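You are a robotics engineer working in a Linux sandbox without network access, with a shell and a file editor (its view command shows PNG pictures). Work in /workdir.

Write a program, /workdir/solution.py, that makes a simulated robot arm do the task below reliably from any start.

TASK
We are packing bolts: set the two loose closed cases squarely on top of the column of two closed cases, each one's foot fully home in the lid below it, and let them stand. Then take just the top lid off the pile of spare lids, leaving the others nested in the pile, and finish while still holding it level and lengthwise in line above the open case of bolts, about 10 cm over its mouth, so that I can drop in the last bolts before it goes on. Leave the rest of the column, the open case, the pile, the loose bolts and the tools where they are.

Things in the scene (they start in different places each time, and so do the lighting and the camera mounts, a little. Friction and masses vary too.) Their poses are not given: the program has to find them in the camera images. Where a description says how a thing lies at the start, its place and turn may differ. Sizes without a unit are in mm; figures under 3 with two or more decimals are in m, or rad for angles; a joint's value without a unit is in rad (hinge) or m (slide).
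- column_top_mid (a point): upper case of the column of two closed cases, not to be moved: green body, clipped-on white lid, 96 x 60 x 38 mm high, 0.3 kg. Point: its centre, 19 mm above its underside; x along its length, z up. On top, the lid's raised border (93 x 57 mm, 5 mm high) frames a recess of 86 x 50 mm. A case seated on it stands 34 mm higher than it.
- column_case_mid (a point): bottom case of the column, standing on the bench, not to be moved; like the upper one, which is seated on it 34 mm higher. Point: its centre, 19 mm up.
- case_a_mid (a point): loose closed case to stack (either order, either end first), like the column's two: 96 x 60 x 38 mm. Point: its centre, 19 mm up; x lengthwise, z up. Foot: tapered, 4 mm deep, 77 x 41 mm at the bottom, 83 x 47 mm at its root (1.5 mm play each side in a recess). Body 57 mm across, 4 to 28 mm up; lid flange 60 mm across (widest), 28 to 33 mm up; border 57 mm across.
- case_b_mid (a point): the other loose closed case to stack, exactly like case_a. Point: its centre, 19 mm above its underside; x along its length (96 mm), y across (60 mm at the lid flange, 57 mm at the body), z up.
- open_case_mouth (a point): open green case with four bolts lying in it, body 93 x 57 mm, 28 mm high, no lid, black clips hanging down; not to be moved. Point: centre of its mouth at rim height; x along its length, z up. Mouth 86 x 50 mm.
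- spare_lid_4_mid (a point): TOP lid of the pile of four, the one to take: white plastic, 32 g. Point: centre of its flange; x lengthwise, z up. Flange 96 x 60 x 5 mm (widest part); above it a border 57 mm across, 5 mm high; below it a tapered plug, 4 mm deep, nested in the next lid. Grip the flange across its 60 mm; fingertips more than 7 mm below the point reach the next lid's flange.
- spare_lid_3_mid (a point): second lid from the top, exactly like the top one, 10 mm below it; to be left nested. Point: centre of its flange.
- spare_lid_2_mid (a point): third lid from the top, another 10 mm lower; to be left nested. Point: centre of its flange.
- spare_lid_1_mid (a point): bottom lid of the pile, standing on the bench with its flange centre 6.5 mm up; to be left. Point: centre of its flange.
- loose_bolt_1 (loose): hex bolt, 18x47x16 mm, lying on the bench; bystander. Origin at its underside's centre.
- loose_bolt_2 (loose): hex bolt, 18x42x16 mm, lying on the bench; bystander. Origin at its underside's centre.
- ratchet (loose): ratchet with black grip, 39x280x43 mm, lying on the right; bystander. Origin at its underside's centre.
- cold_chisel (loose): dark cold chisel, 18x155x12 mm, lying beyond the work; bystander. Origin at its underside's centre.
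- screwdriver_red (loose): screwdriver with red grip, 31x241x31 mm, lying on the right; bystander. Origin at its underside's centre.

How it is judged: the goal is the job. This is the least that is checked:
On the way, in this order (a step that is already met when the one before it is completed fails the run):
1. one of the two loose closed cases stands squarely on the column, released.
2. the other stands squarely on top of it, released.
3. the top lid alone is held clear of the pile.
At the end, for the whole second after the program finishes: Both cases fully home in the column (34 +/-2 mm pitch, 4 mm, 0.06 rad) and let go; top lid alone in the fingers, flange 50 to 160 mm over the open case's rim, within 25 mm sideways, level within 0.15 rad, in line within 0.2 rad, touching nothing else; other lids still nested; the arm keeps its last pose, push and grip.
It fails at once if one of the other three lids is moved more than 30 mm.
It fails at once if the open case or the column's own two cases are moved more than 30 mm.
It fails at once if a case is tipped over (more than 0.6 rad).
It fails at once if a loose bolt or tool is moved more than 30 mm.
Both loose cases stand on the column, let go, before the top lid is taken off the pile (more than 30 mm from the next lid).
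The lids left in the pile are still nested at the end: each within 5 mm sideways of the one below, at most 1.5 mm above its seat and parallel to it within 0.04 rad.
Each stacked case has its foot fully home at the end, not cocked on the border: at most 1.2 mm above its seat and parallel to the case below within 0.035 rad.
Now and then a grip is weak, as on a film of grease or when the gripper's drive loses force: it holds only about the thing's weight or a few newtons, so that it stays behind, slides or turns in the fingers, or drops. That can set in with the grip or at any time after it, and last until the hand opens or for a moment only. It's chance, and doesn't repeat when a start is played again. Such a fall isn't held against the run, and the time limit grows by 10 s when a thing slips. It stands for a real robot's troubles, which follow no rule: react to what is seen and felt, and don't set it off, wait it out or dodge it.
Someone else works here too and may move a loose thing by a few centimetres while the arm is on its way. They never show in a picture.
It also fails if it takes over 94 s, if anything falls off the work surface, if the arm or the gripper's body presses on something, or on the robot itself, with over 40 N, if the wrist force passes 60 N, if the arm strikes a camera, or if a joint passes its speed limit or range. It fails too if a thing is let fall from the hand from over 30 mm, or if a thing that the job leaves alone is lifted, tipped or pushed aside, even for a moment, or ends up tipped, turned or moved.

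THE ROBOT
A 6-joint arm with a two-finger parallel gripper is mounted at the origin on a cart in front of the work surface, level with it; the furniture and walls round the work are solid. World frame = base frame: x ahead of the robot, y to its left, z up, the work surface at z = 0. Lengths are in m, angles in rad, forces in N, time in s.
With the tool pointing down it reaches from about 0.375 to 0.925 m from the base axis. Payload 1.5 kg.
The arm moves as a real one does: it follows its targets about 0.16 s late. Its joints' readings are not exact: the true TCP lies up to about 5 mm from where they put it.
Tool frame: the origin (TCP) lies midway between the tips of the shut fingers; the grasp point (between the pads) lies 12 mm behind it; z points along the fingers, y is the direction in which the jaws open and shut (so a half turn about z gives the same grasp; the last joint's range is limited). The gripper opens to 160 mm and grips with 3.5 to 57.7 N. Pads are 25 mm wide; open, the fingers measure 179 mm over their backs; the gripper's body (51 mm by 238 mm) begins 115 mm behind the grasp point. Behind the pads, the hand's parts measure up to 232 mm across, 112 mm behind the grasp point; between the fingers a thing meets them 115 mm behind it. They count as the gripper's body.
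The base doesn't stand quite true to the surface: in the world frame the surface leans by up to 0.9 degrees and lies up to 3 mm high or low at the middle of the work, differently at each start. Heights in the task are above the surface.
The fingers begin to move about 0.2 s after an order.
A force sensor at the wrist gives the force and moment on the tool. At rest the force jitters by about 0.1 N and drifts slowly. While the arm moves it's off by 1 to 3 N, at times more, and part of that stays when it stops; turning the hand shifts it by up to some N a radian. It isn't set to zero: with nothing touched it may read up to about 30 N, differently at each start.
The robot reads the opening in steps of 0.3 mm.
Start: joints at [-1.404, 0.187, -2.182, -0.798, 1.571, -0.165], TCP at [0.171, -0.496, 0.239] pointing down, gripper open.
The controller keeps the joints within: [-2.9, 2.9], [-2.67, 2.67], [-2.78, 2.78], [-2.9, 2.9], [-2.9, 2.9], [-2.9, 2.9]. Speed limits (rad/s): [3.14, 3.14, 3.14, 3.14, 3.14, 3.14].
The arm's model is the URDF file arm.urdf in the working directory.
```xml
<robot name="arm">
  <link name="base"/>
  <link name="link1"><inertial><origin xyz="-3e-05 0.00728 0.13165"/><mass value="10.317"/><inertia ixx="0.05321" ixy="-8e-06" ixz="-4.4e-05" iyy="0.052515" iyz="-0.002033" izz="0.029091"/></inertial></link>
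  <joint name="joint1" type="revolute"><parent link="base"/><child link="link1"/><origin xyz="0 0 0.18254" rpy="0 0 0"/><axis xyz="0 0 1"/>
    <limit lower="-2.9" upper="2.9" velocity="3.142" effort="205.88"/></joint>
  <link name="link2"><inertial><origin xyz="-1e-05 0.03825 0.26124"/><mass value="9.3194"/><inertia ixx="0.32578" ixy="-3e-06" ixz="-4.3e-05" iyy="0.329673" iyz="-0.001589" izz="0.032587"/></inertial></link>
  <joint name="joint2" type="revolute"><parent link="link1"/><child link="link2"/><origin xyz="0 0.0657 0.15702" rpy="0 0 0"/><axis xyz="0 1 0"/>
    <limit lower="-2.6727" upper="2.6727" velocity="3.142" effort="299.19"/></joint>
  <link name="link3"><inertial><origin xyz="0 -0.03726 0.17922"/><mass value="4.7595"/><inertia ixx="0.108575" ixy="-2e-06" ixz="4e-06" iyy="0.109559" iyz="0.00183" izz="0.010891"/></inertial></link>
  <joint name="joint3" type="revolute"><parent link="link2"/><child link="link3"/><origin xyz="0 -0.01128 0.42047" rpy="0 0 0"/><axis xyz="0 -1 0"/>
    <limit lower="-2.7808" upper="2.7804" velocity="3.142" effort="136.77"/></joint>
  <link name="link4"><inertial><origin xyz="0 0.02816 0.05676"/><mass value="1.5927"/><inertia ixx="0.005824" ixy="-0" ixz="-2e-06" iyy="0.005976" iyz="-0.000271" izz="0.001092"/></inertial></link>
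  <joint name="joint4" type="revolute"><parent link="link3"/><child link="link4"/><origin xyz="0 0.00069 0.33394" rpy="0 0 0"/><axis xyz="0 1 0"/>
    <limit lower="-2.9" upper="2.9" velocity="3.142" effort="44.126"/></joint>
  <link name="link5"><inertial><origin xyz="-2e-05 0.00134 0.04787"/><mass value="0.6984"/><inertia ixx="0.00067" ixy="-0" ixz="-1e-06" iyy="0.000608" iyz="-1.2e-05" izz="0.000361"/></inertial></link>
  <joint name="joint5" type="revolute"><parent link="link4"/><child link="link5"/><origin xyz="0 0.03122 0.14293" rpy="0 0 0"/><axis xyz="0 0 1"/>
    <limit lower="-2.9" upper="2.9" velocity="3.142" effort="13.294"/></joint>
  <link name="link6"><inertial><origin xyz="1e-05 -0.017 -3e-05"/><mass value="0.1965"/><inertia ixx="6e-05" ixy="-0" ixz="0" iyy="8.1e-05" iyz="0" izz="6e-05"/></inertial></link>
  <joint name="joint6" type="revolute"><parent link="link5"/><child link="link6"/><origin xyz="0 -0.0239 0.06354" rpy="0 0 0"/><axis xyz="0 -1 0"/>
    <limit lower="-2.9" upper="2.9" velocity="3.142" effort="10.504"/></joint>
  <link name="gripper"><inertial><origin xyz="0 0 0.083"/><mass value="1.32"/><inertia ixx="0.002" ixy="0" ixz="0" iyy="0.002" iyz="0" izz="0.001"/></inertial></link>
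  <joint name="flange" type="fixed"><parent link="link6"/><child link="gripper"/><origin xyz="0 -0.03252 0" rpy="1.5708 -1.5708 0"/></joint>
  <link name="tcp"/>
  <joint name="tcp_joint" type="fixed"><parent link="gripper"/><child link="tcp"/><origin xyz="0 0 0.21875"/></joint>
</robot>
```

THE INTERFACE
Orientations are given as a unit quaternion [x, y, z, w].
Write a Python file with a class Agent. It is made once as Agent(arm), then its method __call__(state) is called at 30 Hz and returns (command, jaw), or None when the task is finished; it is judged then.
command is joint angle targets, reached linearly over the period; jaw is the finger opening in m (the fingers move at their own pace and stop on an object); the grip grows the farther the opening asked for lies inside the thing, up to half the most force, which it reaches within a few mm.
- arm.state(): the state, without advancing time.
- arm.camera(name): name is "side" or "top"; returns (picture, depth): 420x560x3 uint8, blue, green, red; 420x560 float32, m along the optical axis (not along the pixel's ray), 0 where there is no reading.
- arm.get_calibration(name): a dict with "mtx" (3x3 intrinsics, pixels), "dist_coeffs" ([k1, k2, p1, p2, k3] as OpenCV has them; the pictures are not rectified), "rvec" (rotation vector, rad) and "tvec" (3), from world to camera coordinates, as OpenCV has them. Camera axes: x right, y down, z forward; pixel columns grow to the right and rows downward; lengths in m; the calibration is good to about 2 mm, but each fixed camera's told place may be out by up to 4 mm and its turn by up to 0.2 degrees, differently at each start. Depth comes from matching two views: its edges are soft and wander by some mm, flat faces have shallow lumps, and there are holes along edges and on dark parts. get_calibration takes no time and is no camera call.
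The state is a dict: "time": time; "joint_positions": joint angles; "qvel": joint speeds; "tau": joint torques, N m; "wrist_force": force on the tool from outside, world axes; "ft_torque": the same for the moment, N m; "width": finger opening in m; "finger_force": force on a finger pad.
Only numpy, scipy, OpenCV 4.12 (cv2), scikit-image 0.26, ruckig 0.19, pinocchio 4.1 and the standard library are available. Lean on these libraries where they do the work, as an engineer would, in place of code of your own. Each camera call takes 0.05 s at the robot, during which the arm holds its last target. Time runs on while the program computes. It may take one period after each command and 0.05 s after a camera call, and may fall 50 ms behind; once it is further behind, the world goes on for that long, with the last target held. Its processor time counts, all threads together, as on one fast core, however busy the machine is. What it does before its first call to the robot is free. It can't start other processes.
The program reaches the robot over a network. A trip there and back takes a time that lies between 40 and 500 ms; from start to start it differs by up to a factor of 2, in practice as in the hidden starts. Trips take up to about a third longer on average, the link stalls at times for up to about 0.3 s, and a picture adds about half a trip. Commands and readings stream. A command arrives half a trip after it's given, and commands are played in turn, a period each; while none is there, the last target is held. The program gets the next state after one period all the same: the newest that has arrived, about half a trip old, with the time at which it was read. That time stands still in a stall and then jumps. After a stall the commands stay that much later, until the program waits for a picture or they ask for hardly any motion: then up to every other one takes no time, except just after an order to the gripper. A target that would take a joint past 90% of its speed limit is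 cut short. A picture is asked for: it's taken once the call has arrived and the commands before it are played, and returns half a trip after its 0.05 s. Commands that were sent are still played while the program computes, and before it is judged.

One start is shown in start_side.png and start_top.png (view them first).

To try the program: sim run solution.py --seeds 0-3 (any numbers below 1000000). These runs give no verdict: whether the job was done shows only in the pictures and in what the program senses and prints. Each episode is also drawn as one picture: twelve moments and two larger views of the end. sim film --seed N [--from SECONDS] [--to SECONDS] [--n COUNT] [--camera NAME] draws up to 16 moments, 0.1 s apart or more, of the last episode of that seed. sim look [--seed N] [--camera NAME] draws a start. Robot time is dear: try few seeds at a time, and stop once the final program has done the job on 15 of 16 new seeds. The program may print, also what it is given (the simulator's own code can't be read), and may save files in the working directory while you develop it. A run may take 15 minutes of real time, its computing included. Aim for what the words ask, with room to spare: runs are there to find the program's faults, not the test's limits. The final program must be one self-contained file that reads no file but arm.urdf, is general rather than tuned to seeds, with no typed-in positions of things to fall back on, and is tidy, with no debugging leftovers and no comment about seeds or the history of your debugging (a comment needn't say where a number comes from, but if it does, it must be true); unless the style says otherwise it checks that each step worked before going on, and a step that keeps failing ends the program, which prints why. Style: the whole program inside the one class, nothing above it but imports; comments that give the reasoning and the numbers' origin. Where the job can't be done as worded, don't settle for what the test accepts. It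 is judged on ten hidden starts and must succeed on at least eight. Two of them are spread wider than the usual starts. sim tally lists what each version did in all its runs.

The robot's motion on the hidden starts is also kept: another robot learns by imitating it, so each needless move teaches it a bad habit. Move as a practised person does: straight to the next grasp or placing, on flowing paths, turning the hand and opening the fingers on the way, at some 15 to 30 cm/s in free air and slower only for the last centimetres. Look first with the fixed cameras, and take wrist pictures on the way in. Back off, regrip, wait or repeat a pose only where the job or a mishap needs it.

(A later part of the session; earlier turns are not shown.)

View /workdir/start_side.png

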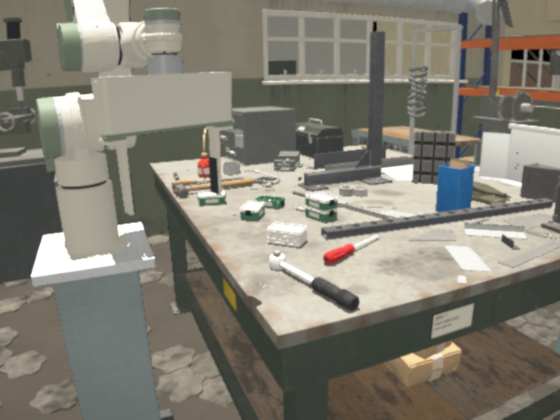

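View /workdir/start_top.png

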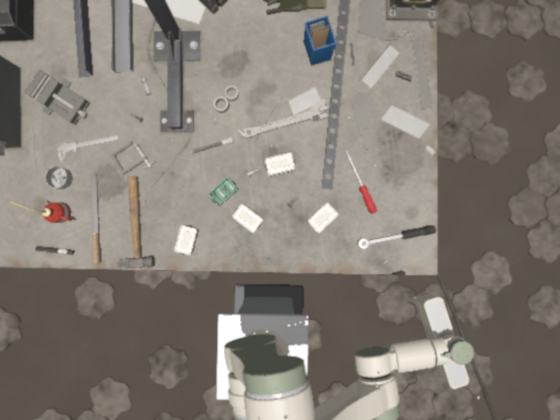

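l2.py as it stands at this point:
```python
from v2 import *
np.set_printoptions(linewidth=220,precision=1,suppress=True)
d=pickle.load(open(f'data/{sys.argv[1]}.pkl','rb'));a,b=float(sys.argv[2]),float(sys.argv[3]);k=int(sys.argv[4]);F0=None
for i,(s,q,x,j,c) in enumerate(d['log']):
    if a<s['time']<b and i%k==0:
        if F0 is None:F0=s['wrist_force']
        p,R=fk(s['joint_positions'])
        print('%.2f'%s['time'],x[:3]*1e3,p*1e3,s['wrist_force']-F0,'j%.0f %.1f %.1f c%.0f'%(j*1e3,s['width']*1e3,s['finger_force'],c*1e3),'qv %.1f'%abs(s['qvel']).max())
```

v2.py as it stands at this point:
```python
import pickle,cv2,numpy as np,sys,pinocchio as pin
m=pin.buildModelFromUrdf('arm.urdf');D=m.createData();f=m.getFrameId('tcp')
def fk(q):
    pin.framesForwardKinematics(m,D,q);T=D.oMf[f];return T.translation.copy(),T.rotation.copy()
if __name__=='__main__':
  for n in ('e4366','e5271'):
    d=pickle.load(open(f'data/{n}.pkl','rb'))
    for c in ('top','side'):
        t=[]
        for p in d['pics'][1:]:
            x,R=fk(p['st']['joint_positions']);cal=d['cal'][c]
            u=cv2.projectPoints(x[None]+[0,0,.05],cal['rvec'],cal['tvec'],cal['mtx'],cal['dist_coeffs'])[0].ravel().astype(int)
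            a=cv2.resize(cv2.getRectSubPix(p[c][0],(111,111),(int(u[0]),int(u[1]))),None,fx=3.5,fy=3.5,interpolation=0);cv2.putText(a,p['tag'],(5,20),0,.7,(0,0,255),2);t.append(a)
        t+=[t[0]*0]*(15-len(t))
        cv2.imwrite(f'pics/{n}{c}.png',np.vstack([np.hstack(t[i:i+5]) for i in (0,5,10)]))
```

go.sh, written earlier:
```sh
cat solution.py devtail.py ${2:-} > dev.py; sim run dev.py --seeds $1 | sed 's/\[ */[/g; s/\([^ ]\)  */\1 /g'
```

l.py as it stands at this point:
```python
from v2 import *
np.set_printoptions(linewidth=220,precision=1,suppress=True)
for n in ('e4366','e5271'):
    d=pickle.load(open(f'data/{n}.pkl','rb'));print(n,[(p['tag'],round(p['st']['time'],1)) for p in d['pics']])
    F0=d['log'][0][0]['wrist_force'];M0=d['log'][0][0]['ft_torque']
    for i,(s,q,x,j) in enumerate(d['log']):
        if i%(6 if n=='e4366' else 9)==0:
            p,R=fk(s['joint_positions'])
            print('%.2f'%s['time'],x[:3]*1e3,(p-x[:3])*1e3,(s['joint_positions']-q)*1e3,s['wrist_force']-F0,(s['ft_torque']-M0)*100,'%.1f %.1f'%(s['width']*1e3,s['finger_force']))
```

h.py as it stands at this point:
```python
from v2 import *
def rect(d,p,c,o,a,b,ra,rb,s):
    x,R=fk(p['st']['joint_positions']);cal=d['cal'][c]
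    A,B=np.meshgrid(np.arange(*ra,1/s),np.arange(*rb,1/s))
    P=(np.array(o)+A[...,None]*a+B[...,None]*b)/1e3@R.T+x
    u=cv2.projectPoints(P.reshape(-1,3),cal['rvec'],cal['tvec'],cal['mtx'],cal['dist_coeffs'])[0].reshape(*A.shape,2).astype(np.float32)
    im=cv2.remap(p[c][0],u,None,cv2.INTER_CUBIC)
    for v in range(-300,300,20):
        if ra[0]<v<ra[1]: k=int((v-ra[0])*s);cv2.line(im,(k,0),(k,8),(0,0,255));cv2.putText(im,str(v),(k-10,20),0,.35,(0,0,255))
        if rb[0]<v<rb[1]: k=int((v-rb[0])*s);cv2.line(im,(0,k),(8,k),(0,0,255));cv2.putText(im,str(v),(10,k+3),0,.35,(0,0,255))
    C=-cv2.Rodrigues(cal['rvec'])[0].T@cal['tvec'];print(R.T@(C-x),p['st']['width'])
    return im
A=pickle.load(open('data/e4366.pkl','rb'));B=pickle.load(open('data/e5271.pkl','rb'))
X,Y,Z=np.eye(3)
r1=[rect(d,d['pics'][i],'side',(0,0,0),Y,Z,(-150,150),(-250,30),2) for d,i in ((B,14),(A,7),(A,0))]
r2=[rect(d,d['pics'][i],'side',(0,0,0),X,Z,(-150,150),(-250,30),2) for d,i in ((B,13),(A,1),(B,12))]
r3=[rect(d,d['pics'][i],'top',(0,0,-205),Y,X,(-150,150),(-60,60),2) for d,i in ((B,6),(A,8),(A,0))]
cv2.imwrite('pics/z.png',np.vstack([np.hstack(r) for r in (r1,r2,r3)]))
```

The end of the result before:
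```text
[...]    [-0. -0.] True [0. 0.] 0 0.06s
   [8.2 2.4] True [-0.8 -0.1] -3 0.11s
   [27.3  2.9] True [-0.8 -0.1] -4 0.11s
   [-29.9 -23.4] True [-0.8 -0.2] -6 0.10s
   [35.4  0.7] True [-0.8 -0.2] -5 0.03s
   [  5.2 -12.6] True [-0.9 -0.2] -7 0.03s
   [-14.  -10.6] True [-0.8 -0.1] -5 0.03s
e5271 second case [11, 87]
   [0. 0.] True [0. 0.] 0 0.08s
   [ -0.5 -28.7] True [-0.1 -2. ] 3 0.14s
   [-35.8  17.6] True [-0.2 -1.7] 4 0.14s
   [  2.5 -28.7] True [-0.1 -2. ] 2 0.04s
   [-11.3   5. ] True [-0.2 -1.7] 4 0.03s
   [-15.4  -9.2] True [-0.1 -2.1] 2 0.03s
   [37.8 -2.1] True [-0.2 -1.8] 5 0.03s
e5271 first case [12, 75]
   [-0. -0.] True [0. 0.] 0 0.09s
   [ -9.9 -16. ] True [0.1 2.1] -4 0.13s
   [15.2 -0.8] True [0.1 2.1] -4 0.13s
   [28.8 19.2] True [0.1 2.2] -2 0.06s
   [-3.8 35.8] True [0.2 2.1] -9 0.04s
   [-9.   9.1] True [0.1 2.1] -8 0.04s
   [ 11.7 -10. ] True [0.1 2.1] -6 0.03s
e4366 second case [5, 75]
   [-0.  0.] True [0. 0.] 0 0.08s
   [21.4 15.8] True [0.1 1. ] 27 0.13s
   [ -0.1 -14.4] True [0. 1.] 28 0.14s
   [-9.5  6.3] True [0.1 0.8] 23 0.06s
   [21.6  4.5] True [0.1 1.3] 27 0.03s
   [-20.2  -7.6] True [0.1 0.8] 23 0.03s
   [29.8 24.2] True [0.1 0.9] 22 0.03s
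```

```bash
cd /workdir; sh go.sh 8-13; sim tally | tail -2
```

```text
seed 8: ran (31.09 s, 0.38 s of it while the program computed)
  peaks (forces smoothed over 0.04 s; joint_speed as a share of its limit): {'wrist_N': 12.07, 'joint_speed': 0.54}; upsets: ['case_a was moved 16 mm at 1.8 s']
  printed:
    0.3 {'column': [379, 230, 1167], 'open case': [572, 115, 2310], 'first case': [449, -316, 1031], 'second case': [492, -107, 2142], 'lid': [498, 30, 419]}
    3.2 track first case True [8.9 13. 0. 3. ] sc 0.83 0.33 [26, 51] dist 3 dh [-1.1 2.4 -0.6]
    4.8 picked first case None dh [-0.5 0.2 0.1] w 59.7
    8.4 grip [-0.2 -20.2 0.6] -> [-1.2 -20.6 1.4] sc 0.82 0.77 dh [-0.2 -0.2 -0.6] w 59.7 f 29
    10.5 felt True 1.4s at [1. -0.8 0.1] maxF 10.5 lat 2.3 [-2.1 -0.8 10.2]
    14.1 home True [0.3 -0.9 33.6 -1.1 2.5 10.2] [(48, 48), (42, 42)] True
    14.1 track second case True [0. 0. 0. 0.] sc 0.80 0.80 [7, 85] dist 1 dh [0.3 -0.4 0.1]
    15.6 picked second case None dh [0.1 -0.2 0.1] w 59.7
    18.8 grip [-0.8 -20.2 1.9] -> [-1.4 -20.2 0.4] sc 0.81 0.80 dh [-0.5 0.1 -0.4] w 59.7 f 29
    21.1 felt True 1.6s at [-1.5 1.2 0.2] maxF 12.5 lat 3.0 [-2.8 -1. 12.5]
    25.4 home True [1.3 -0.4 33.9 0.9 1.1 8.5] [(48, 48), (42, 40)] True
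    25.4 track lid True [0. 0. 0. 0.] sc 0.66 0.65 [12, 22] dist 0 dh [0. -0.1 0.2]
    27.1 picked lid None dh [-0.1 -0. -0. ] w 59.4
    29.4 grip [-0.1 -5.1 0. ] -> [-0.2 -5.2 1.1] sc 0.85 0.78 dh [-0.2 0. -0.1] w 59.4 f 29
    data/r53916.pkl
seed 9: ran (32.65 s, 0.38 s of it while the program computed)
  peaks (forces smoothed over 0.04 s; joint_speed as a share of its limit): {'wrist_N': 14.22, 'joint_speed': 0.55}; upsets: ['case_a was moved 22 mm at 2.9 s']
  printed:
    0.3 {'column': [368, -252, 1428], 'open case': [671, -64, 851], 'first case': [577, 13, 216], 'second case': [698, 126, 1385], 'lid': [490, 158, 2913]}
    4.1 track first case True [-19. -10.2 0. 28.1] sc 0.73 0.25 [13, 91] dist 2 dh [-1.3 0.3 1.3]
    5.9 picked first case None dh [-0.5 0. 0. ] w 59.7
    8.7 grip [-0.1 -20.2 0.5] -> [-0.3 -20.1 -2.8] sc 0.79 0.65 dh [0.4 -0.2 -0.2] w 59.7 f 29
    10.9 felt True 1.6s at [-1. -1.5 -0.6] maxF 12.3 lat 1.6 [-1. 1.2 12.3]
    14.9 home True [0.1 0.7 33.5 1.7 -0.5 -24.4] [(48, 48), (42, 40)] True
    14.9 track second case True [0. 0. 0. 0.] sc 0.75 0.75 [20, 52] dist 1 dh [0. -0.8 -0.2]
    16.6 picked second case None dh [0.3 -0.1 0.4] w 59.7
    20.1 grip [-0.2 -20.8 0.5] -> [-0.5 -20.4 -5.5] sc 0.89 0.89 dh [0. 0.2 -0.3] w 59.7 f 29
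    22.4 felt True 1.6s at [-1.1 -1.7 -0.2] maxF 11.1 lat 2.6 [-1.4 2.2 11.1]
    26.6 home True [0.2 0.5 34. 0.6 -7.1 11.5] [(48, 48), (42, 26)] True
    26.6 track lid True [0. 0. 0. 0.] sc 0.63 0.62 [17, 22] dist 0 dh [0.1 0. 0.2]
    28.4 picked lid None dh [0.2 0. 0.2] w 59.4
    30.9 grip [-0.3 -5.4 0.8] -> [-0.5 -5.5 0.6] sc 0.82 0.77 dh [-0.5 0.3 -0.4] w 59.4 f 29
    data/r50490.pkl
seed 10: ran (31.19 s, 0.38 s of it while the program computed)
  peaks (forces smoothed over 0.04 s; joint_speed as a share of its limit): {'wrist_N': 6.2, 'joint_speed': 0.41}
  printed:
    0.3 {'column': [667, 145, 713], 'open case': [489, 262, 197], 'first case': [479, -299, 849], 'second case': [589, -75, 1424], 'lid': [456, -57, 931]}
    3.2 track first case True [0. 0. 0. 0.] sc 0.83 0.83 [17, 50] dist 2 dh [-1.2 1.9 -0.6]
    4.8 picked first case None dh [-0.3 0.1 -0.1] w 59.7
    8.5 grip [0.3 -20. 0.4] -> [-0.4 -20.4 -2.6] sc 0.90 0.88 dh [-0.1 -0.7 0.1] w 59.7 f 29
    10.9 felt True 1.7s at [0.9 -0.5 -0.6] maxF 8.0 lat 2.1 [0.7 0.4 4.2]
    14.0 home True [-0.1 0.3 33.6 -0.6 3.6 -7.9] [(48, 48), (44, 44)] True
    14.0 track second case True [0. 0. 0. 0.] sc 0.83 0.83 [13, 52] dist 0 dh [0.4 -0.1 0.1]
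    15.6 picked second case None dh [0.1 -0. -0.2] w 59.7
    18.4 grip [-0.2 -20. 0.7] -> [-0.6 -19.9 5. ] sc 0.88 0.88 dh [-0.2 -0.2 -0. ] w 59.7 f 29
    20.6 felt True 1.5s at [-1.2 0.7 -0.2] maxF 7.5 lat 1.7 [-1.6 -0.1 7.5]
    24.4 home True [-0.7 0.1 34. 0.2 -1.5 -9.9] [(48, 48), (36, 36)] True
    24.4 track lid True [0. 0. 0. 0.] sc 0.81 0.81 [22, 26] dist 0 dh [-0.2 0.1 -0.1]
    26.1 picked lid None dh [-0.4 0.1 -0.3] w 59.4
    29.4 grip [-0.1 -4.9 0.6] -> [-0.5 -5.4 0.4] sc 0.79 0.75 dh [0.2 -0. 0.2] w 59.4 f 29
    data/r64830.pkl
seed 11: ran (28.93 s, 0.37 s of it while the program computed)
  peaks (forces smoothed over 0.04 s; joint_speed as a share of its limit): {'wrist_N': 12.53, 'joint_speed': 0.28}
  printed:
    0.3 {'column': [497, 23, 1744], 'open case': [658, -56, 1576], 'first case': [396, 194, 1611], 'second case': [559, 199, 2195], 'lid': [510, -138, 1234]}
    4.6 track first case True [0. 0. 0. 0.] sc 0.93 0.93 [20, 52] dist 4 dh [-1.7 -0.2 0.7]
    6.1 picked first case None dh [-0.3 -0. 0.1] w 59.7
    8.5 grip [0. -20.4 -0.1] -> [0.5 -20. 3.6] sc 0.80 0.80 dh [-1.4 0.4 -0.2] w 59.7 f 29
    10.6 felt True 1.4s at [-0.5 -1.3 -0. ] maxF 10.6 lat 2.0 [-1.9 0.8 10.6]
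    13.4 home True [1. 0.1 33.9 0. 2.1 7.9] [(48, 48), (64, 62)] True
    13.4 track second case True [0. 0. 0. 0.] sc 0.94 0.94 [27, 0] dist 31 dh [-0.2 0.5 0.2]
    15.1 picked second case None dh [-0.4 0.3 -0.1] w 59.7
    17.5 grip [0.3 -20.1 0.4] -> [0.6 -19.7 1. ] sc 0.85 0.84 dh [0.5 -0.2 0.3] w 59.7 f 29
    20.0 felt True 1.8s at [0.2 0.8 -0. ] maxF 16.0 lat 4.0 [0.8 -0.6 4.8]
    23.1 home True [-0.8 -1.1 34.2 2.8 -0.4 -0.1] [(48, 48), (42, 36)] True
    23.1 track lid True [0. 0. 0. 0.] sc 0.87 0.87 [21, 28] dist 0 dh [0.1 -0.2 -0.2]
    24.8 picked lid None dh [-0.2 -0. -0.1] w 59.4
    27.2 grip [-0.1 -5.2 -0. ] -> [-0.1 -5.5 -2.2] sc 0.91 0.85 dh [-0.2 -0.2 -0.2] w 59.4 f 29
    data/r63315.pkl
seed 12: ran (33.77 s, 0.25 s of it while the program computed)
  peaks (forces smoothed over 0.04 s; joint_speed as a share of its limit): {'wrist_N': 6.68, 'joint_speed': 0.36}
  printed:
    0.3 {'column': [515, -262, 603], 'open case': [458, -107, 448], 'first case': [568, 169, 1704], 'second case': [565, 5, 1769], 'lid': [505, 360, 2690]}
    4.5 track first case True [0. 0. 0. 0.] sc 0.62 0.62 [18, 78] dist 2 dh [-1. 0.2 -1.1]
    6.1 picked first case None dh [0.1 0. -0.1] w 59.7
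    9.3 grip [0.2 -20. 0.4] -> [0.5 -19.7 10.4] sc 0.74 0.74 dh [-1. 0.4 -0.4] w 59.7 f 29
    11.6 felt True 1.6s at [0.2 -0.1 0.4] maxF 8.1 lat 2.3 [0.6 -0.3 3.2]
    14.6 home True [-0.6 0.1 33.9 -0.2 10.8 2.3] [(48, 48), (64, 50)] True
    14.6 track second case True [0. 0. 0. 0.] sc 0.58 0.58 [11, 62] dist 1 dh [0.4 -0.2 0.2]
    16.2 picked second case None dh [0.2 0.1 -0.1] w 59.7
    19.0 grip [-0.1 -20.1 1.1] -> [-0. -19.8 4.3] sc 0.79 0.79 dh [-0.3 0.1 -0.1] w 59.7 f 29
    22.6 felt True 2.9s at [0. -0.1 0.1] maxF 10.6 lat 3.7 [-0.3 -0.3 6. ]
    27.2 home True [-0.3 -0.4 33.8 -1.4 5.5 11.7] [(48, 48), (64, 56)] True
    27.2 track lid True [0. 0. 0. 0.] sc 0.72 0.72 [20, 28] dist 0 dh [-0.1 0.3 0.1]
    28.9 picked lid None dh [-0.1 0.1 0. ] w 59.1
    32.1 grip [0.1 -5.3 0.4] -> [-0.2 -4.9 -3.9] sc 0.74 0.68 dh [-0. 0. 0.3] w 59.1 f 29
    data/r80543.pkl
seed 13: ran (32.17 s, 0.3 s of it while the program computed)
  peaks (forces smoothed over 0.04 s; joint_speed as a share of its limit): {'wrist_N': 24.07, 'joint_speed': 0.46}; upsets: ['case_a was moved 32 mm at 2.7 s']
  printed:
    0.3 {'column': [413, 105, 1851], 'open case': [677, 164, 2364], 'first case': [654, -103, 46], 'second case': [540, 50, 711], 'lid': [474, -120, 2534]}
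    3.8 track first case True [0. 0. 0. 0.] sc 0.69 0.69 [6, 84] dist 2 dh [-1.1 0.9 -0.7]
    5.4 picked first case None dh [-0.1 -0. 0.1] w 59.7
    8.2 grip [-0.8 -20.4 1.5] -> [-1. -20.5 2.6] sc 0.86 0.86 dh [0.7 -0.3 0.1] w 59.7 f 29
    10.4 felt True 1.5s at [-0.3 -1.6 -0.2] maxF 12.9 lat 2.8 [-2.8 -0.3 12.9]
    13.1 home True [-0.3 0.4 33.2 -0.2 3.6 5.4] [(11, 11), (64, 52)] True
    13.1 track second case True [-17.8 -27.4 0. -8.3] sc 0.76 0.18 [28, 56] dist 0 dh [-0.3 0.3 -0.2]
    17.5 picked second case None dh [-0.2 -0. -0. ] w 59.7
    20.1 grip [-0.5 -19.4 1.8] -> [-1.4 -19.3 3.7] sc 0.84 0.81 dh [0.5 -0.4 0.2] w 59.7 f 29
    22.4 felt True 1.6s at [0.4 1.7 0.2] maxF 11.2 lat 1.9 [-1.9 0. 11.2]
    26.1 home True [-0.4 0.6 34. 1.8 6. -1.6] [(48, 47), (64, 61)] True
    26.1 track lid True [0. 0. 0. 0.] sc 0.54 0.40 [1, 20] dist 0 dh [-0.2 0.1 0.2]
    27.9 picked lid None dh [-0.2 -0. -0. ] w 59.4
    30.5 grip [-0. -5.1 -0. ] -> [1. -13.1 25.7] sc 0.91 0.50 dh [-0. 0.5 0.2] w 56.0 f 29
    data/r43550.pkl
seed 8 drawn, picture: /workdir/pics/film_18_8.png
seed 9 drawn, picture: /workdir/pics/film_18_9.png
seed 10 drawn, picture: /workdir/pics/film_18_10.png
seed 11 drawn, picture: /workdir/pics/film_18_11.png
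seed 12 drawn, picture: /workdir/pics/film_18_12.png
seed 13 drawn, picture: /workdir/pics/film_18_13.png
6 run
version 5, dev.py: 6 runs, on seeds 8-13; peak wrist force 24 N, highest fall 0 mm, largest shift of a thing to be left alone 1 mm
The program as it stands hasn't run.
```

```bash
cd /workdir; (python l2.py r43550 13.1 18 2;echo; python l2.py r43550 27 31 2; echo; python l2.py r80543 20.6 22.8 2)| sed 's/\[ */[/g;s/  */ /g'
cat > v3.py <<'E'
from v2 import *
rows=[]
for n in sys.argv[1:]:
    d=pickle.load(open(f'data/{n}.pkl','rb'));t=[]
    S=[p for p in d['pics'] if p['name']=='side'];cal=d['cal']['side']
    def crop(p,x):
        u=cv2.projectPoints(x[None],cal['rvec'],cal['tvec'],cal['mtx'],cal['dist_coeffs'])[0].ravel().astype(int)
        return cv2.resize(cv2.getRectSubPix(p['im'][0],(65,65),(int(u[0]),int(u[1]))),None,fx=5,fy=5,interpolation=cv2.INTER_CUBIC)
    X=d['x'];h=fk(S[-1]['st']['joint_positions'])[0];g=fk(S[-3]['st']['joint_positions'])[0]
    rows.append(np.vstack([crop(S[-1],np.r_[X[21:23],.07]),crop(S[-3],g),crop(S[-1],g),crop(S[-1],h-[0,0,.04])]))
cv2.imwrite('pics/z.png',np.hstack(rows))
E
python v3.py r53916 r50490 r64830 r63315 r80543 r43550
```

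View /workdir/pics/z.png

```text
13.16 [543.3 50.9 131. ] [543.3 51.5 131. ] [0. 0. 0.] j78 78.1 0.0 c0 qv 0.0
13.22 [542.3 49.4 131. ] [543.4 51.4 131. ] [0.2 -0. -0. ] j78 78.1 0.0 c0 qv 0.0
13.29 [540.3 46.1 130.9] [543.4 51.4 131. ] [-0. -0.2 -0.1] j78 78.1 0.0 c0 qv 0.0
13.36 [537.4 41.6 130.7] [543.4 51.1 131. ] [0. -0. -0.1] j78 78.1 0.0 c0 qv 0.0
13.43 [534.1 36.4 129.8] [543.2 50.1 130.9] [0.8 0.1 -0.2] j78 78.1 0.0 c0 qv 0.1
13.49 [530.9 31.3 127.3] [541.6 47.8 130.5] [0.3 0.4 -0.3] j78 78.1 0.0 c0 qv 0.1
13.51 [528.2 27.2 122.5] [541. 47.1 130.5] [0.2 -0.2 -0.3] j78 78.1 0.0 c0 qv 0.1
13.51 [526.6 24.7 115.8] [541. 47.1 130.5] [0.2 -0.2 -0.3] j78 78.1 0.0 c0 qv 0.1
13.51 [526. 23.8 108. ] [541. 47.1 130.5] [0.2 -0.2 -0.3] j78 78.1 0.0 c0 qv 0.1
13.76 [525.8 23.7 100. ] [532.3 34.4 128.4] [0.1 -0.3 -0.5] j78 78.1 0.0 c0 qv 0.0
13.82 [525.8 23.7 92. ] [532.6 33.8 128.7] [0.4 -0.3 -0.3] j78 78.1 0.0 c0 qv 0.0
13.89 [525.7 23.7 84. ] [533. 32.9 129.2] [0.6 0.7 0.4] j78 78.1 0.0 c0 qv 0.2
13.96 [525.7 23.7 76. ] [532.3 30. 127.6] [1. -0.3 1.3] j78 78.1 0.0 c1 qv 0.3
14.03 [525.6 23.7 68. ] [529.6 27.1 122. ] [0.3 -1. 0.3] j78 78.1 0.0 c0 qv 0.3
14.09 [525.6 23.8 60. ] [527.5 25.1 114.6] [-0.7 -0.4 -0.2] j78 78.1 0.0 c0 qv 0.4
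14.16 [525.5 23.8 52. ] [526.8 24.1 106.9] [0.5 0.2 -0.3] j78 78.1 0.0 c0 qv 0.4
14.22 [525.5 23.8 44. ] [526.5 23.6 99. ] [0.1 -0.5 -0.4] j78 78.1 0.0 c0 qv 0.4
14.29 [525.4 23.8 36.3] [526.4 23.5 90.9] [0.4 -0.5 -1.2] j78 78.1 0.0 c0 qv 0.4
14.36 [525.4 23.8 29.8] [526.3 23.5 82.9] [1.5 -0.4 -0.5] j78 78.1 0.0 c0 qv 0.4
14.43 [525.4 23.8 25.4] [526.4 23.5 74.9] [0.9 -0.6 -0.5] j78 78.1 0.0 c0 qv 0.4
14.49 [525.4 23.8 23.2] [526.4 23.5 66.9] [0.1 0. -0.5] j78 78.1 0.0 c0 qv 0.4
14.56 [525.4 23.8 22.5] [526.4 23.5 58.8] [1.2 0.3 -0.8] j78 78.1 0.0 c0 qv 0.4
14.62 [525.4 23.8 22.5] [526.2 23.5 50.7] [1.2 -0.1 -0.6] j78 78.1 0.0 c0 qv 0.4
14.69 [525.4 23.8 22.5] [525.4 23.6 42.5] [0. -0.1 -1. ] j78 78.1 0.0 c0 qv 0.4
14.76 [525.4 23.8 22.5] [524.9 23.6 34.9] [0.4 -0.1 -0.3] j78 78.1 0.0 c0 qv 0.3
14.82 [525.4 23.8 22.5] [524.6 23.7 28.8] [-0.2 0. -0.8] j78 78.1 0.0 c0 qv 0.2
14.89 [525.4 23.8 22.5] [524.5 23.7 24.9] [-0.1 0.2 -1.6] j45 78.1 0.0 c0 qv 0.1
15.12 [525.4 23.8 22.5] [526. 23.5 23.3] [0.3 0.1 -0.5] j45 78.1 0.0 c0 qv 0.0
15.19 [525.4 23.8 22.5] [526. 23.5 23.4] [-0.2 -0.1 -0.5] j45 78.1 0.0 c0 qv 0.0
15.26 [525.4 23.8 22.5] [526. 23.5 23.3] [0.5 0.2 -0.6] j45 71.0 0.0 c0 qv 0.0
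15.32 [525.4 23.8 22.5] [525.9 23.8 23.1] [2.2 2.7 -2.1] j45 59.7 27.5 c16 qv 0.1
15.52 [525.4 23.8 22.5] [525.9 23.6 23. ] [-0.2 0.6 1.2] j45 59.7 21.6 c0 qv 0.0
15.58 [525.4 23.8 22.5] [525.8 23.5 22.8] [0.5 0.1 -0. ] j78 60.0 7.9 c0 qv 0.0
15.65 [525.4 23.8 22.5] [525.8 23.4 22.7] [0. -0.3 -0.1] j78 60.0 7.4 c0 qv 0.0
15.72 [525.4 23.8 22.5] [525.8 23.4 22.7] [0.4 0.1 -0.1] j78 60.0 7.4 c0 qv 0.0
15.78 [525.4 23.8 22.5] [525.8 23.4 22.7] [0.6 -0.3 -0. ] j78 60.0 7.3 c0 qv 0.0
15.84 [525.4 23.8 22.5] [525.6 23.4 22.6] [-0. 0. -0.6] j78 62.3 0.0 c0 qv 0.0
15.92 [525.4 23.8 22.5] [525.6 23.5 22.5] [0.1 -0. -0.5] j45 73.0 0.0 c0 qv 0.0
16.12 [525.4 23.8 22.5] [525.6 23.7 22.5] [-0.1 -0.2 -0.2] j45 77.8 0.0 c0 qv 0.0
16.18 [525.4 23.8 22.5] [525.5 23.7 22.5] [0.2 -0. -0.5] j45 77.8 0.0 c0 qv 0.0
16.25 [525.4 23.8 22.5] [525.6 23.7 22.5] [-0. -0.4 -0.6] j45 69.9 0.0 c0 qv 0.0
16.32 [525.4 23.8 22.5] [525.6 23.6 22.5] [0.2 0.1 -0.1] j45 59.7 28.9 c13 qv 0.0
16.51 [525.4 23.8 22.5] [525.6 23.6 22.5] [0.2 -0. -0. ] j45 59.7 28.8 c0 qv 0.0
16.57 [525.4 23.8 22.5] [525.6 23.6 22.5] [0.3 -0.3 -0.2] j78 60.0 8.7 c0 qv 0.0
16.64 [525.4 23.8 22.5] [525.6 23.6 22.5] [0.3 -0.3 -0.2] j78 60.0 8.0 c0 qv 0.0
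16.71 [525.4 23.8 22.5] [525.6 23.6 22.5] [0.2 -0.2 -0.5] j78 60.0 8.0 c0 qv 0.0
16.77 [525.4 23.8 22.5] [525.6 23.6 22.5] [0.2 -0.3 -0.2] j78 60.0 8.0 c0 qv 0.0
16.84 [525.4 23.8 22.5] [525.5 23.7 22.5] [-0.1 -0.3 -0.4] j78 64.2 0.0 c0 qv 0.0
16.91 [525.4 23.8 22.5] [525.4 23.7 22.5] [0.5 -0.3 -0.3] j45 73.9 0.0 c6 qv 0.0
17.12 [525.4 23.8 22.5] [525.4 23.7 22.5] [0.3 -0.3 -0.4] j45 77.8 0.0 c0 qv 0.0
17.18 [525.4 23.8 22.5] [525.4 23.7 22.5] [0.1 -0. -0.6] j45 73.6 0.0 c0 qv 0.0
17.25 [525.4 23.8 22.5] [525.4 23.7 22.5] [0.3 -0.2 -0.3] j45 62.3 0.0 c0 qv 0.0
17.44 [525.4 23.8 22.5] [525.4 23.6 22.5] [0.4 -0.4 -0.5] j45 59.7 28.8 c0 qv 0.0
17.51 [525.4 23.8 22.5] [525.5 23.6 22.5] [0.4 -0.1 -0.5] j45 59.7 28.8 c2 qv 0.0
17.57 [525.4 23.8 23. ] [525.5 23.6 22.5] [0.5 -0.2 -0.4] j45 59.7 28.8 c0 qv 0.0
17.64 [525.4 23.8 24.8] [525.5 23.6 22.5] [0.4 -0.2 -0.7] j45 59.7 28.8 c0 qv 0.0
17.65 [525.4 23.8 28.8] [525.4 23.6 22.5] [0.3 -0.3 -0.2] j45 59.7 28.8 c0 qv 0.0
17.77 [525.4 23.8 35.8] [525.4 23.6 22.5] [0.7 -0.4 -1.4] j45 59.7 28.8 c0 qv 0.0
17.83 [525.5 23.8 45.9] [525. 23.7 22.5] [0. -0.3 -2.5] j45 59.7 28.8 c0 qv 0.0
17.91 [525.6 23.8 58.5] [523.9 23.8 22.8] [-0.4 0. -4.2] j45 59.7 28.8 c0 qv 0.1
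17.98 [525.6 23.7 72.9] [523.1 23.9 25. ] [-0.1 -0.1 -4.4] j45 59.7 28.8 c0 qv 0.2

27.08 [477.3 -119. 37.6] [477.5 -119.2 38. ] [0. 0. 0.] j68 78.1 0.0 c0 qv 0.0
27.14 [477.3 -119. 37.6] [477.5 -119.2 38. ] [-0. 0.2 -0.4] j65 78.1 0.0 c0 qv 0.0
27.22 [477.3 -119. 37.6] [477.5 -119.2 38.1] [0.2 -0.1 -0.6] j61 78.1 0.0 c0 qv 0.0
27.28 [477.3 -119. 37.6] [477.5 -119.2 38.1] [0. 0.2 -0.3] j58 78.1 0.0 c0 qv 0.0
27.35 [477.3 -119. 37.6] [477.5 -119.2 38. ] [0.1 0.3 -0.1] j45 77.3 0.0 c8 qv 0.0
27.57 [477.3 -119. 37.6] [477.4 -119.1 37.7] [-0. 0.3 -0.4] j45 61.4 0.0 c0 qv 0.0
27.62 [477.3 -119. 37.6] [477.4 -119.1 37.7] [-0. 0.2 -0.1] j45 59.4 28.9 c14 qv 0.0
27.83 [477.3 -119. 37.6] [477.4 -119.1 37.7] [-0.2 0.4 0.6] j45 59.4 28.9 c0 qv 0.0
27.90 [477.3 -119. 37.8] [477.4 -119.1 37.7] [-0.5 0.6 1.1] j45 59.4 28.9 c0 qv 0.0
27.97 [477.3 -119. 38.8] [477.4 -119.1 37.7] [-0.3 0.6 1. ] j45 59.4 28.9 c1 qv 0.0
28.03 [477.4 -119.1 41.6] [477.4 -119.1 37.7] [-0.3 0.2 0.9] j45 59.4 28.9 c0 qv 0.0
28.10 [477.4 -119.1 46.5] [477.4 -119.1 37.7] [-0.1 0.2 0.6] j45 59.4 28.9 c0 qv 0.0
28.17 [477.6 -118.9 52.6] [477. -119. 37.9] [-0.1 0.1 -1.1] j45 59.4 28.8 c0 qv 0.1
28.23 [478.4 -117.8 59.3] [476.7 -118.8 39.5] [-0.4 -0.3 -2. ] j45 59.4 28.8 c0 qv 0.2
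28.30 [480.3 -115.1 65.7] [477.2 -119.1 43.7] [0. -0.6 -1.4] j45 59.4 28.8 c0 qv 0.3
28.37 [483.8 -110.2 71.2] [477.6 -119.2 49.4] [-0.2 -0. -1.6] j45 59.4 28.8 c0 qv 0.3
28.43 [489.1 -102.8 75.1] [478.3 -119.1 55.1] [-0.2 -1.1 -0.7] j45 59.4 28.8 c0 qv 0.3
28.50 [496.2 -92.9 77.9] [479. -117. 61.9] [-0.5 0.2 -1.3] j45 59.4 28.9 c0 qv 0.4
28.57 [504.9 -80.6 80.4] [481.4 -113.5 67.6] [-0.8 0.1 0.2] j45 59.4 28.9 c0 qv 0.4
28.63 [514.7 -66.8 83.1] [485.8 -108. 72.7] [-0.7 -0.8 -0.1] j45 59.4 28.9 c0 qv 0.4
28.70 [525.2 -52. 86.1] [491.6 -100. 76.4] [-0.1 -2.2 -0.8] j45 59.4 28.9 c0 qv 0.4
28.77 [535.9 -37. 89. ] [498.8 -89.5 79.1] [-0.5 -1.3 -2.1] j45 59.4 21.6 c1 qv 0.5
28.83 [546.5 -22. 92. ] [507.3 -77. 81.6] [-1. -0.4 -1.2] j45 60.0 2.9 c0 qv 0.6
28.90 [557.2 -7. 95. ] [517. -63.2 84.2] [-0.2 -0.4 -0.9] j45 56.3 29.0 c0 qv 0.6
28.96 [567.9 8.1 98. ] [526. -50.5 86.7] [-0.6 0.5 -0.6] j45 56.0 28.9 c0 qv 0.6
29.03 [578.6 23.1 101. ] [537.8 -33.8 90. ] [0.1 -0.1 0. ] j45 56.0 28.8 c0 qv 0.6
29.10 [589.2 38.1 104. ] [548.3 -18.8 92.8] [-0.4 -1.7 -1.3] j45 56.0 28.8 c0 qv 0.6
29.17 [599.9 53.1 107. ] [558.9 -3.8 96.2] [0.1 0.3 -1.1] j45 56.0 28.8 c0 qv 0.6
29.23 [610.6 68.1 109.9] [569.8 11.2 99.5] [0.4 0.4 -0.6] j45 56.0 28.8 c0 qv 0.6
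29.30 [621.3 83.1 112.9] [580.3 26.1 102.3] [0.3 -0.5 -1.7] j45 56.0 28.8 c0 qv 0.5
29.36 [631.9 98.2 115.9] [589.4 39.3 104.7] [-0.3 -0.1 -2.5] j45 56.0 28.9 c0 qv 0.6
29.43 [642.5 113. 118.9] [601.3 56.1 107.9] [-0.4 -0.4 -1.1] j45 56.0 28.8 c0 qv 0.6
29.50 [652.3 126.9 121.6] [611.8 71.1 110.7] [-0.4 -0.6 -0.7] j45 56.0 28.9 c0 qv 0.6
29.57 [661.1 139.2 124.1] [623.7 87.9 113.8] [-1.3 -0.8 0.2] j45 56.0 28.8 c0 qv 0.6
29.63 [668.2 149.3 126.1] [632.8 100.9 116.2] [-0.4 -0.4 -0.6] j45 56.0 28.8 c0 qv 0.6
29.70 [673.6 156.8 127.6] [643. 115.3 119. ] [0.2 -0.3 0. ] j45 56.0 28.8 c0 qv 0.6
29.77 [677.2 161.9 128.6] [652.3 128.6 121.5] [-0.3 1.4 0.8] j45 56.0 28.8 c0 qv 0.6
29.82 [679.2 164.6 129.1] [659.4 138.9 123.4] [0.3 0.7 -0.5] j45 56.0 28.8 c0 qv 0.5
29.90 [680. 165.8 129.3] [666.7 149.6 125.4] [0.5 1.7 -0.6] j45 56.0 28.8 c0 qv 0.4
29.97 [680.2 166. 129.4] [671.4 156.5 126.6] [0.3 1.2 0.3] j45 56.0 28.8 c0 qv 0.3
30.03 [680.2 166. 129.4] [674.5 161. 127.4] [-0. 0.8 -0.4] j45 56.0 28.9 c0 qv 0.2
30.10 [680.2 166. 129.4] [676.7 163.4 128. ] [-0.3 0.7 -1.1] j45 56.0 28.8 c0 qv 0.1
30.17 [680.2 166. 129.4] [678. 164.5 128.4] [-0.3 0.3 -1.2] j45 56.0 28.8 c0 qv 0.1
30.23 [680.2 166. 129.4] [678.6 164.8 128.6] [-0.1 -0.1 -0.7] j45 56.0 28.8 c0 qv 0.0
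30.55 [680.2 166. 129.4] [679.9 165.6 129.2] [-0.5 -0. -0.9] j45 56.0 28.8 c1 qv 0.0

20.65 [516.9 -261.9 126.9] [516.9 -261.9 128.8] [0. 0. 0.] j45 59.7 28.8 c0 qv 0.0
20.73 [516.9 -261.9 126.5] [516.9 -261.9 128.2] [0.1 -0.1 -0.1] j45 59.7 28.8 c0 qv 0.0
20.79 [516.9 -261.9 126. ] [516.9 -261.9 127.8] [0. -0.2 -0.2] j45 59.7 28.8 c0 qv 0.0
20.86 [516.9 -261.9 125.5] [517. -262. 127.4] [-0.7 0.1 1. ] j45 59.7 28.8 c0 qv 0.0
20.93 [516.9 -261.9 125.1] [517.3 -262.1 127.3] [-0.7 0.4 1.9] j45 59.7 28.8 c0 qv 0.0
20.99 [516.8 -261.8 127.2] [517.6 -262.3 127.2] [-1.4 0.6 4.7] j45 59.7 28.8 c0 qv 0.0
21.06 [516.7 -261.8 127.4] [518. -262.5 127.2] [-2.2 1.1 8.2] j45 59.7 28.8 c0 qv 0.0
21.12 [516.6 -261.7 127.7] [518.1 -262.6 127.2] [-2.7 1.2 9.3] j45 59.7 28.8 c0 qv 0.0
21.19 [516.5 -261.6 127.9] [518. -262.5 127.2] [-0.2 -0.2 4.3] j45 59.7 28.8 c0 qv 0.0
21.26 [516.5 -261.6 127.9] [517.6 -262.3 127.2] [0.6 -0.6 3.1] j45 59.7 28.8 c0 qv 0.0
21.32 [516.5 -261.6 127.8] [517.2 -262. 127.2] [0.3 -0.6 2.4] j45 59.7 28.8 c0 qv 0.0
21.39 [516.5 -261.6 127.8] [516.6 -261.7 127.3] [0.2 -0.1 2. ] j45 59.7 28.8 c0 qv 0.0
21.46 [516.5 -261.6 127.6] [516.4 -261.5 127.3] [0.2 -0.2 1.8] j45 59.7 28.8 c0 qv 0.0
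21.52 [516.5 -261.6 127.5] [516.3 -261.4 127.4] [0.1 -0.6 1.4] j45 59.7 28.8 c0 qv 0.0
21.59 [516.5 -261.6 127.4] [516.3 -261.4 127.4] [0.4 -0.3 1.5] j45 59.7 28.8 c0 qv 0.0
21.65 [516.5 -261.6 127.3] [516.3 -261.4 127.4] [0.4 -0.2 1.2] j45 59.7 28.8 c0 qv 0.0
21.73 [516.5 -261.6 127.1] [516.3 -261.4 127.4] [0.2 -0.5 1.6] j45 59.7 28.8 c0 qv 0.0
21.79 [516.5 -261.6 127. ] [516.3 -261.4 127.4] [0.2 -0.4 1.3] j45 59.7 28.8 c0 qv 0.0
21.86 [516.5 -261.7 126.9] [516.3 -261.4 127.4] [0.3 -0.5 1.3] j45 59.7 28.8 c0 qv 0.0
21.93 [516.5 -261.7 126.7] [516.3 -261.4 127.4] [0.2 0.2 1.3] j45 59.7 28.8 c0 qv 0.0
21.99 [516.5 -261.7 126.6] [516.3 -261.4 127.4] [-0.5 0. 1.7] j45 59.7 28.8 c0 qv 0.0
22.06 [516.4 -261.6 126.5] [516.3 -261.5 127.2] [-1. 0.5 2.3] j45 59.7 28.8 c0 qv 0.0
22.12 [516.4 -261.6 126.5] [516.5 -261.6 127.2] [-0.9 0.5 2.9] j45 59.7 28.8 c0 qv 0.0
22.19 [516.3 -261.6 126.5] [516.7 -261.7 127.2] [-1.5 0.4 4.2] j45 59.7 28.8 c0 qv 0.0
22.25 [516.3 -261.5 126.5] [516.8 -261.8 127.2] [-1.5 0.6 5.1] j45 59.7 28.8 c0 qv 0.0
22.32 [516.2 -261.5 126.6] [516.9 -261.9 127.2] [-1.8 0.7 6.1] j45 59.7 28.8 c0 qv 0.0
22.39 [516.1 -261.5 126.8] [516.9 -261.9 127.2] [-1.7 0.7 6.2] j45 59.7 28.8 c0 qv 0.0
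22.46 [516. -261.4 126.9] [516.9 -261.9 127.2] [-0.8 0.3 6.3] j45 59.7 28.8 c0 qv 0.0
22.52 [515.9 -261.4 127. ] [516.9 -261.9 127.2] [-0.6 -0.1 5.9] j45 59.7 28.8 c0 qv 0.0
22.59 [515.9 -261.4 127.1] [516.9 -261.8 127.2] [0.1 -0.4 6. ] j78 59.7 28.8 c0 qv 0.0
22.66 [515.9 -261.4 127.1] [516.8 -261.8 127.2] [0.8 -0.8 5.9] j78 59.7 28.8 c0 qv 0.0
22.73 [515.9 -261.4 127.1] [516.8 -261.8 127.2] [1.1 -1.1 5.3] j78 59.7 28.8 c0 qv 0.0
22.79 [515.9 -261.4 127.1] [516.7 -261.7 127.2] [1.1 -1.1 5.4] j78 59.7 28.8 c0 qv 0.0
```

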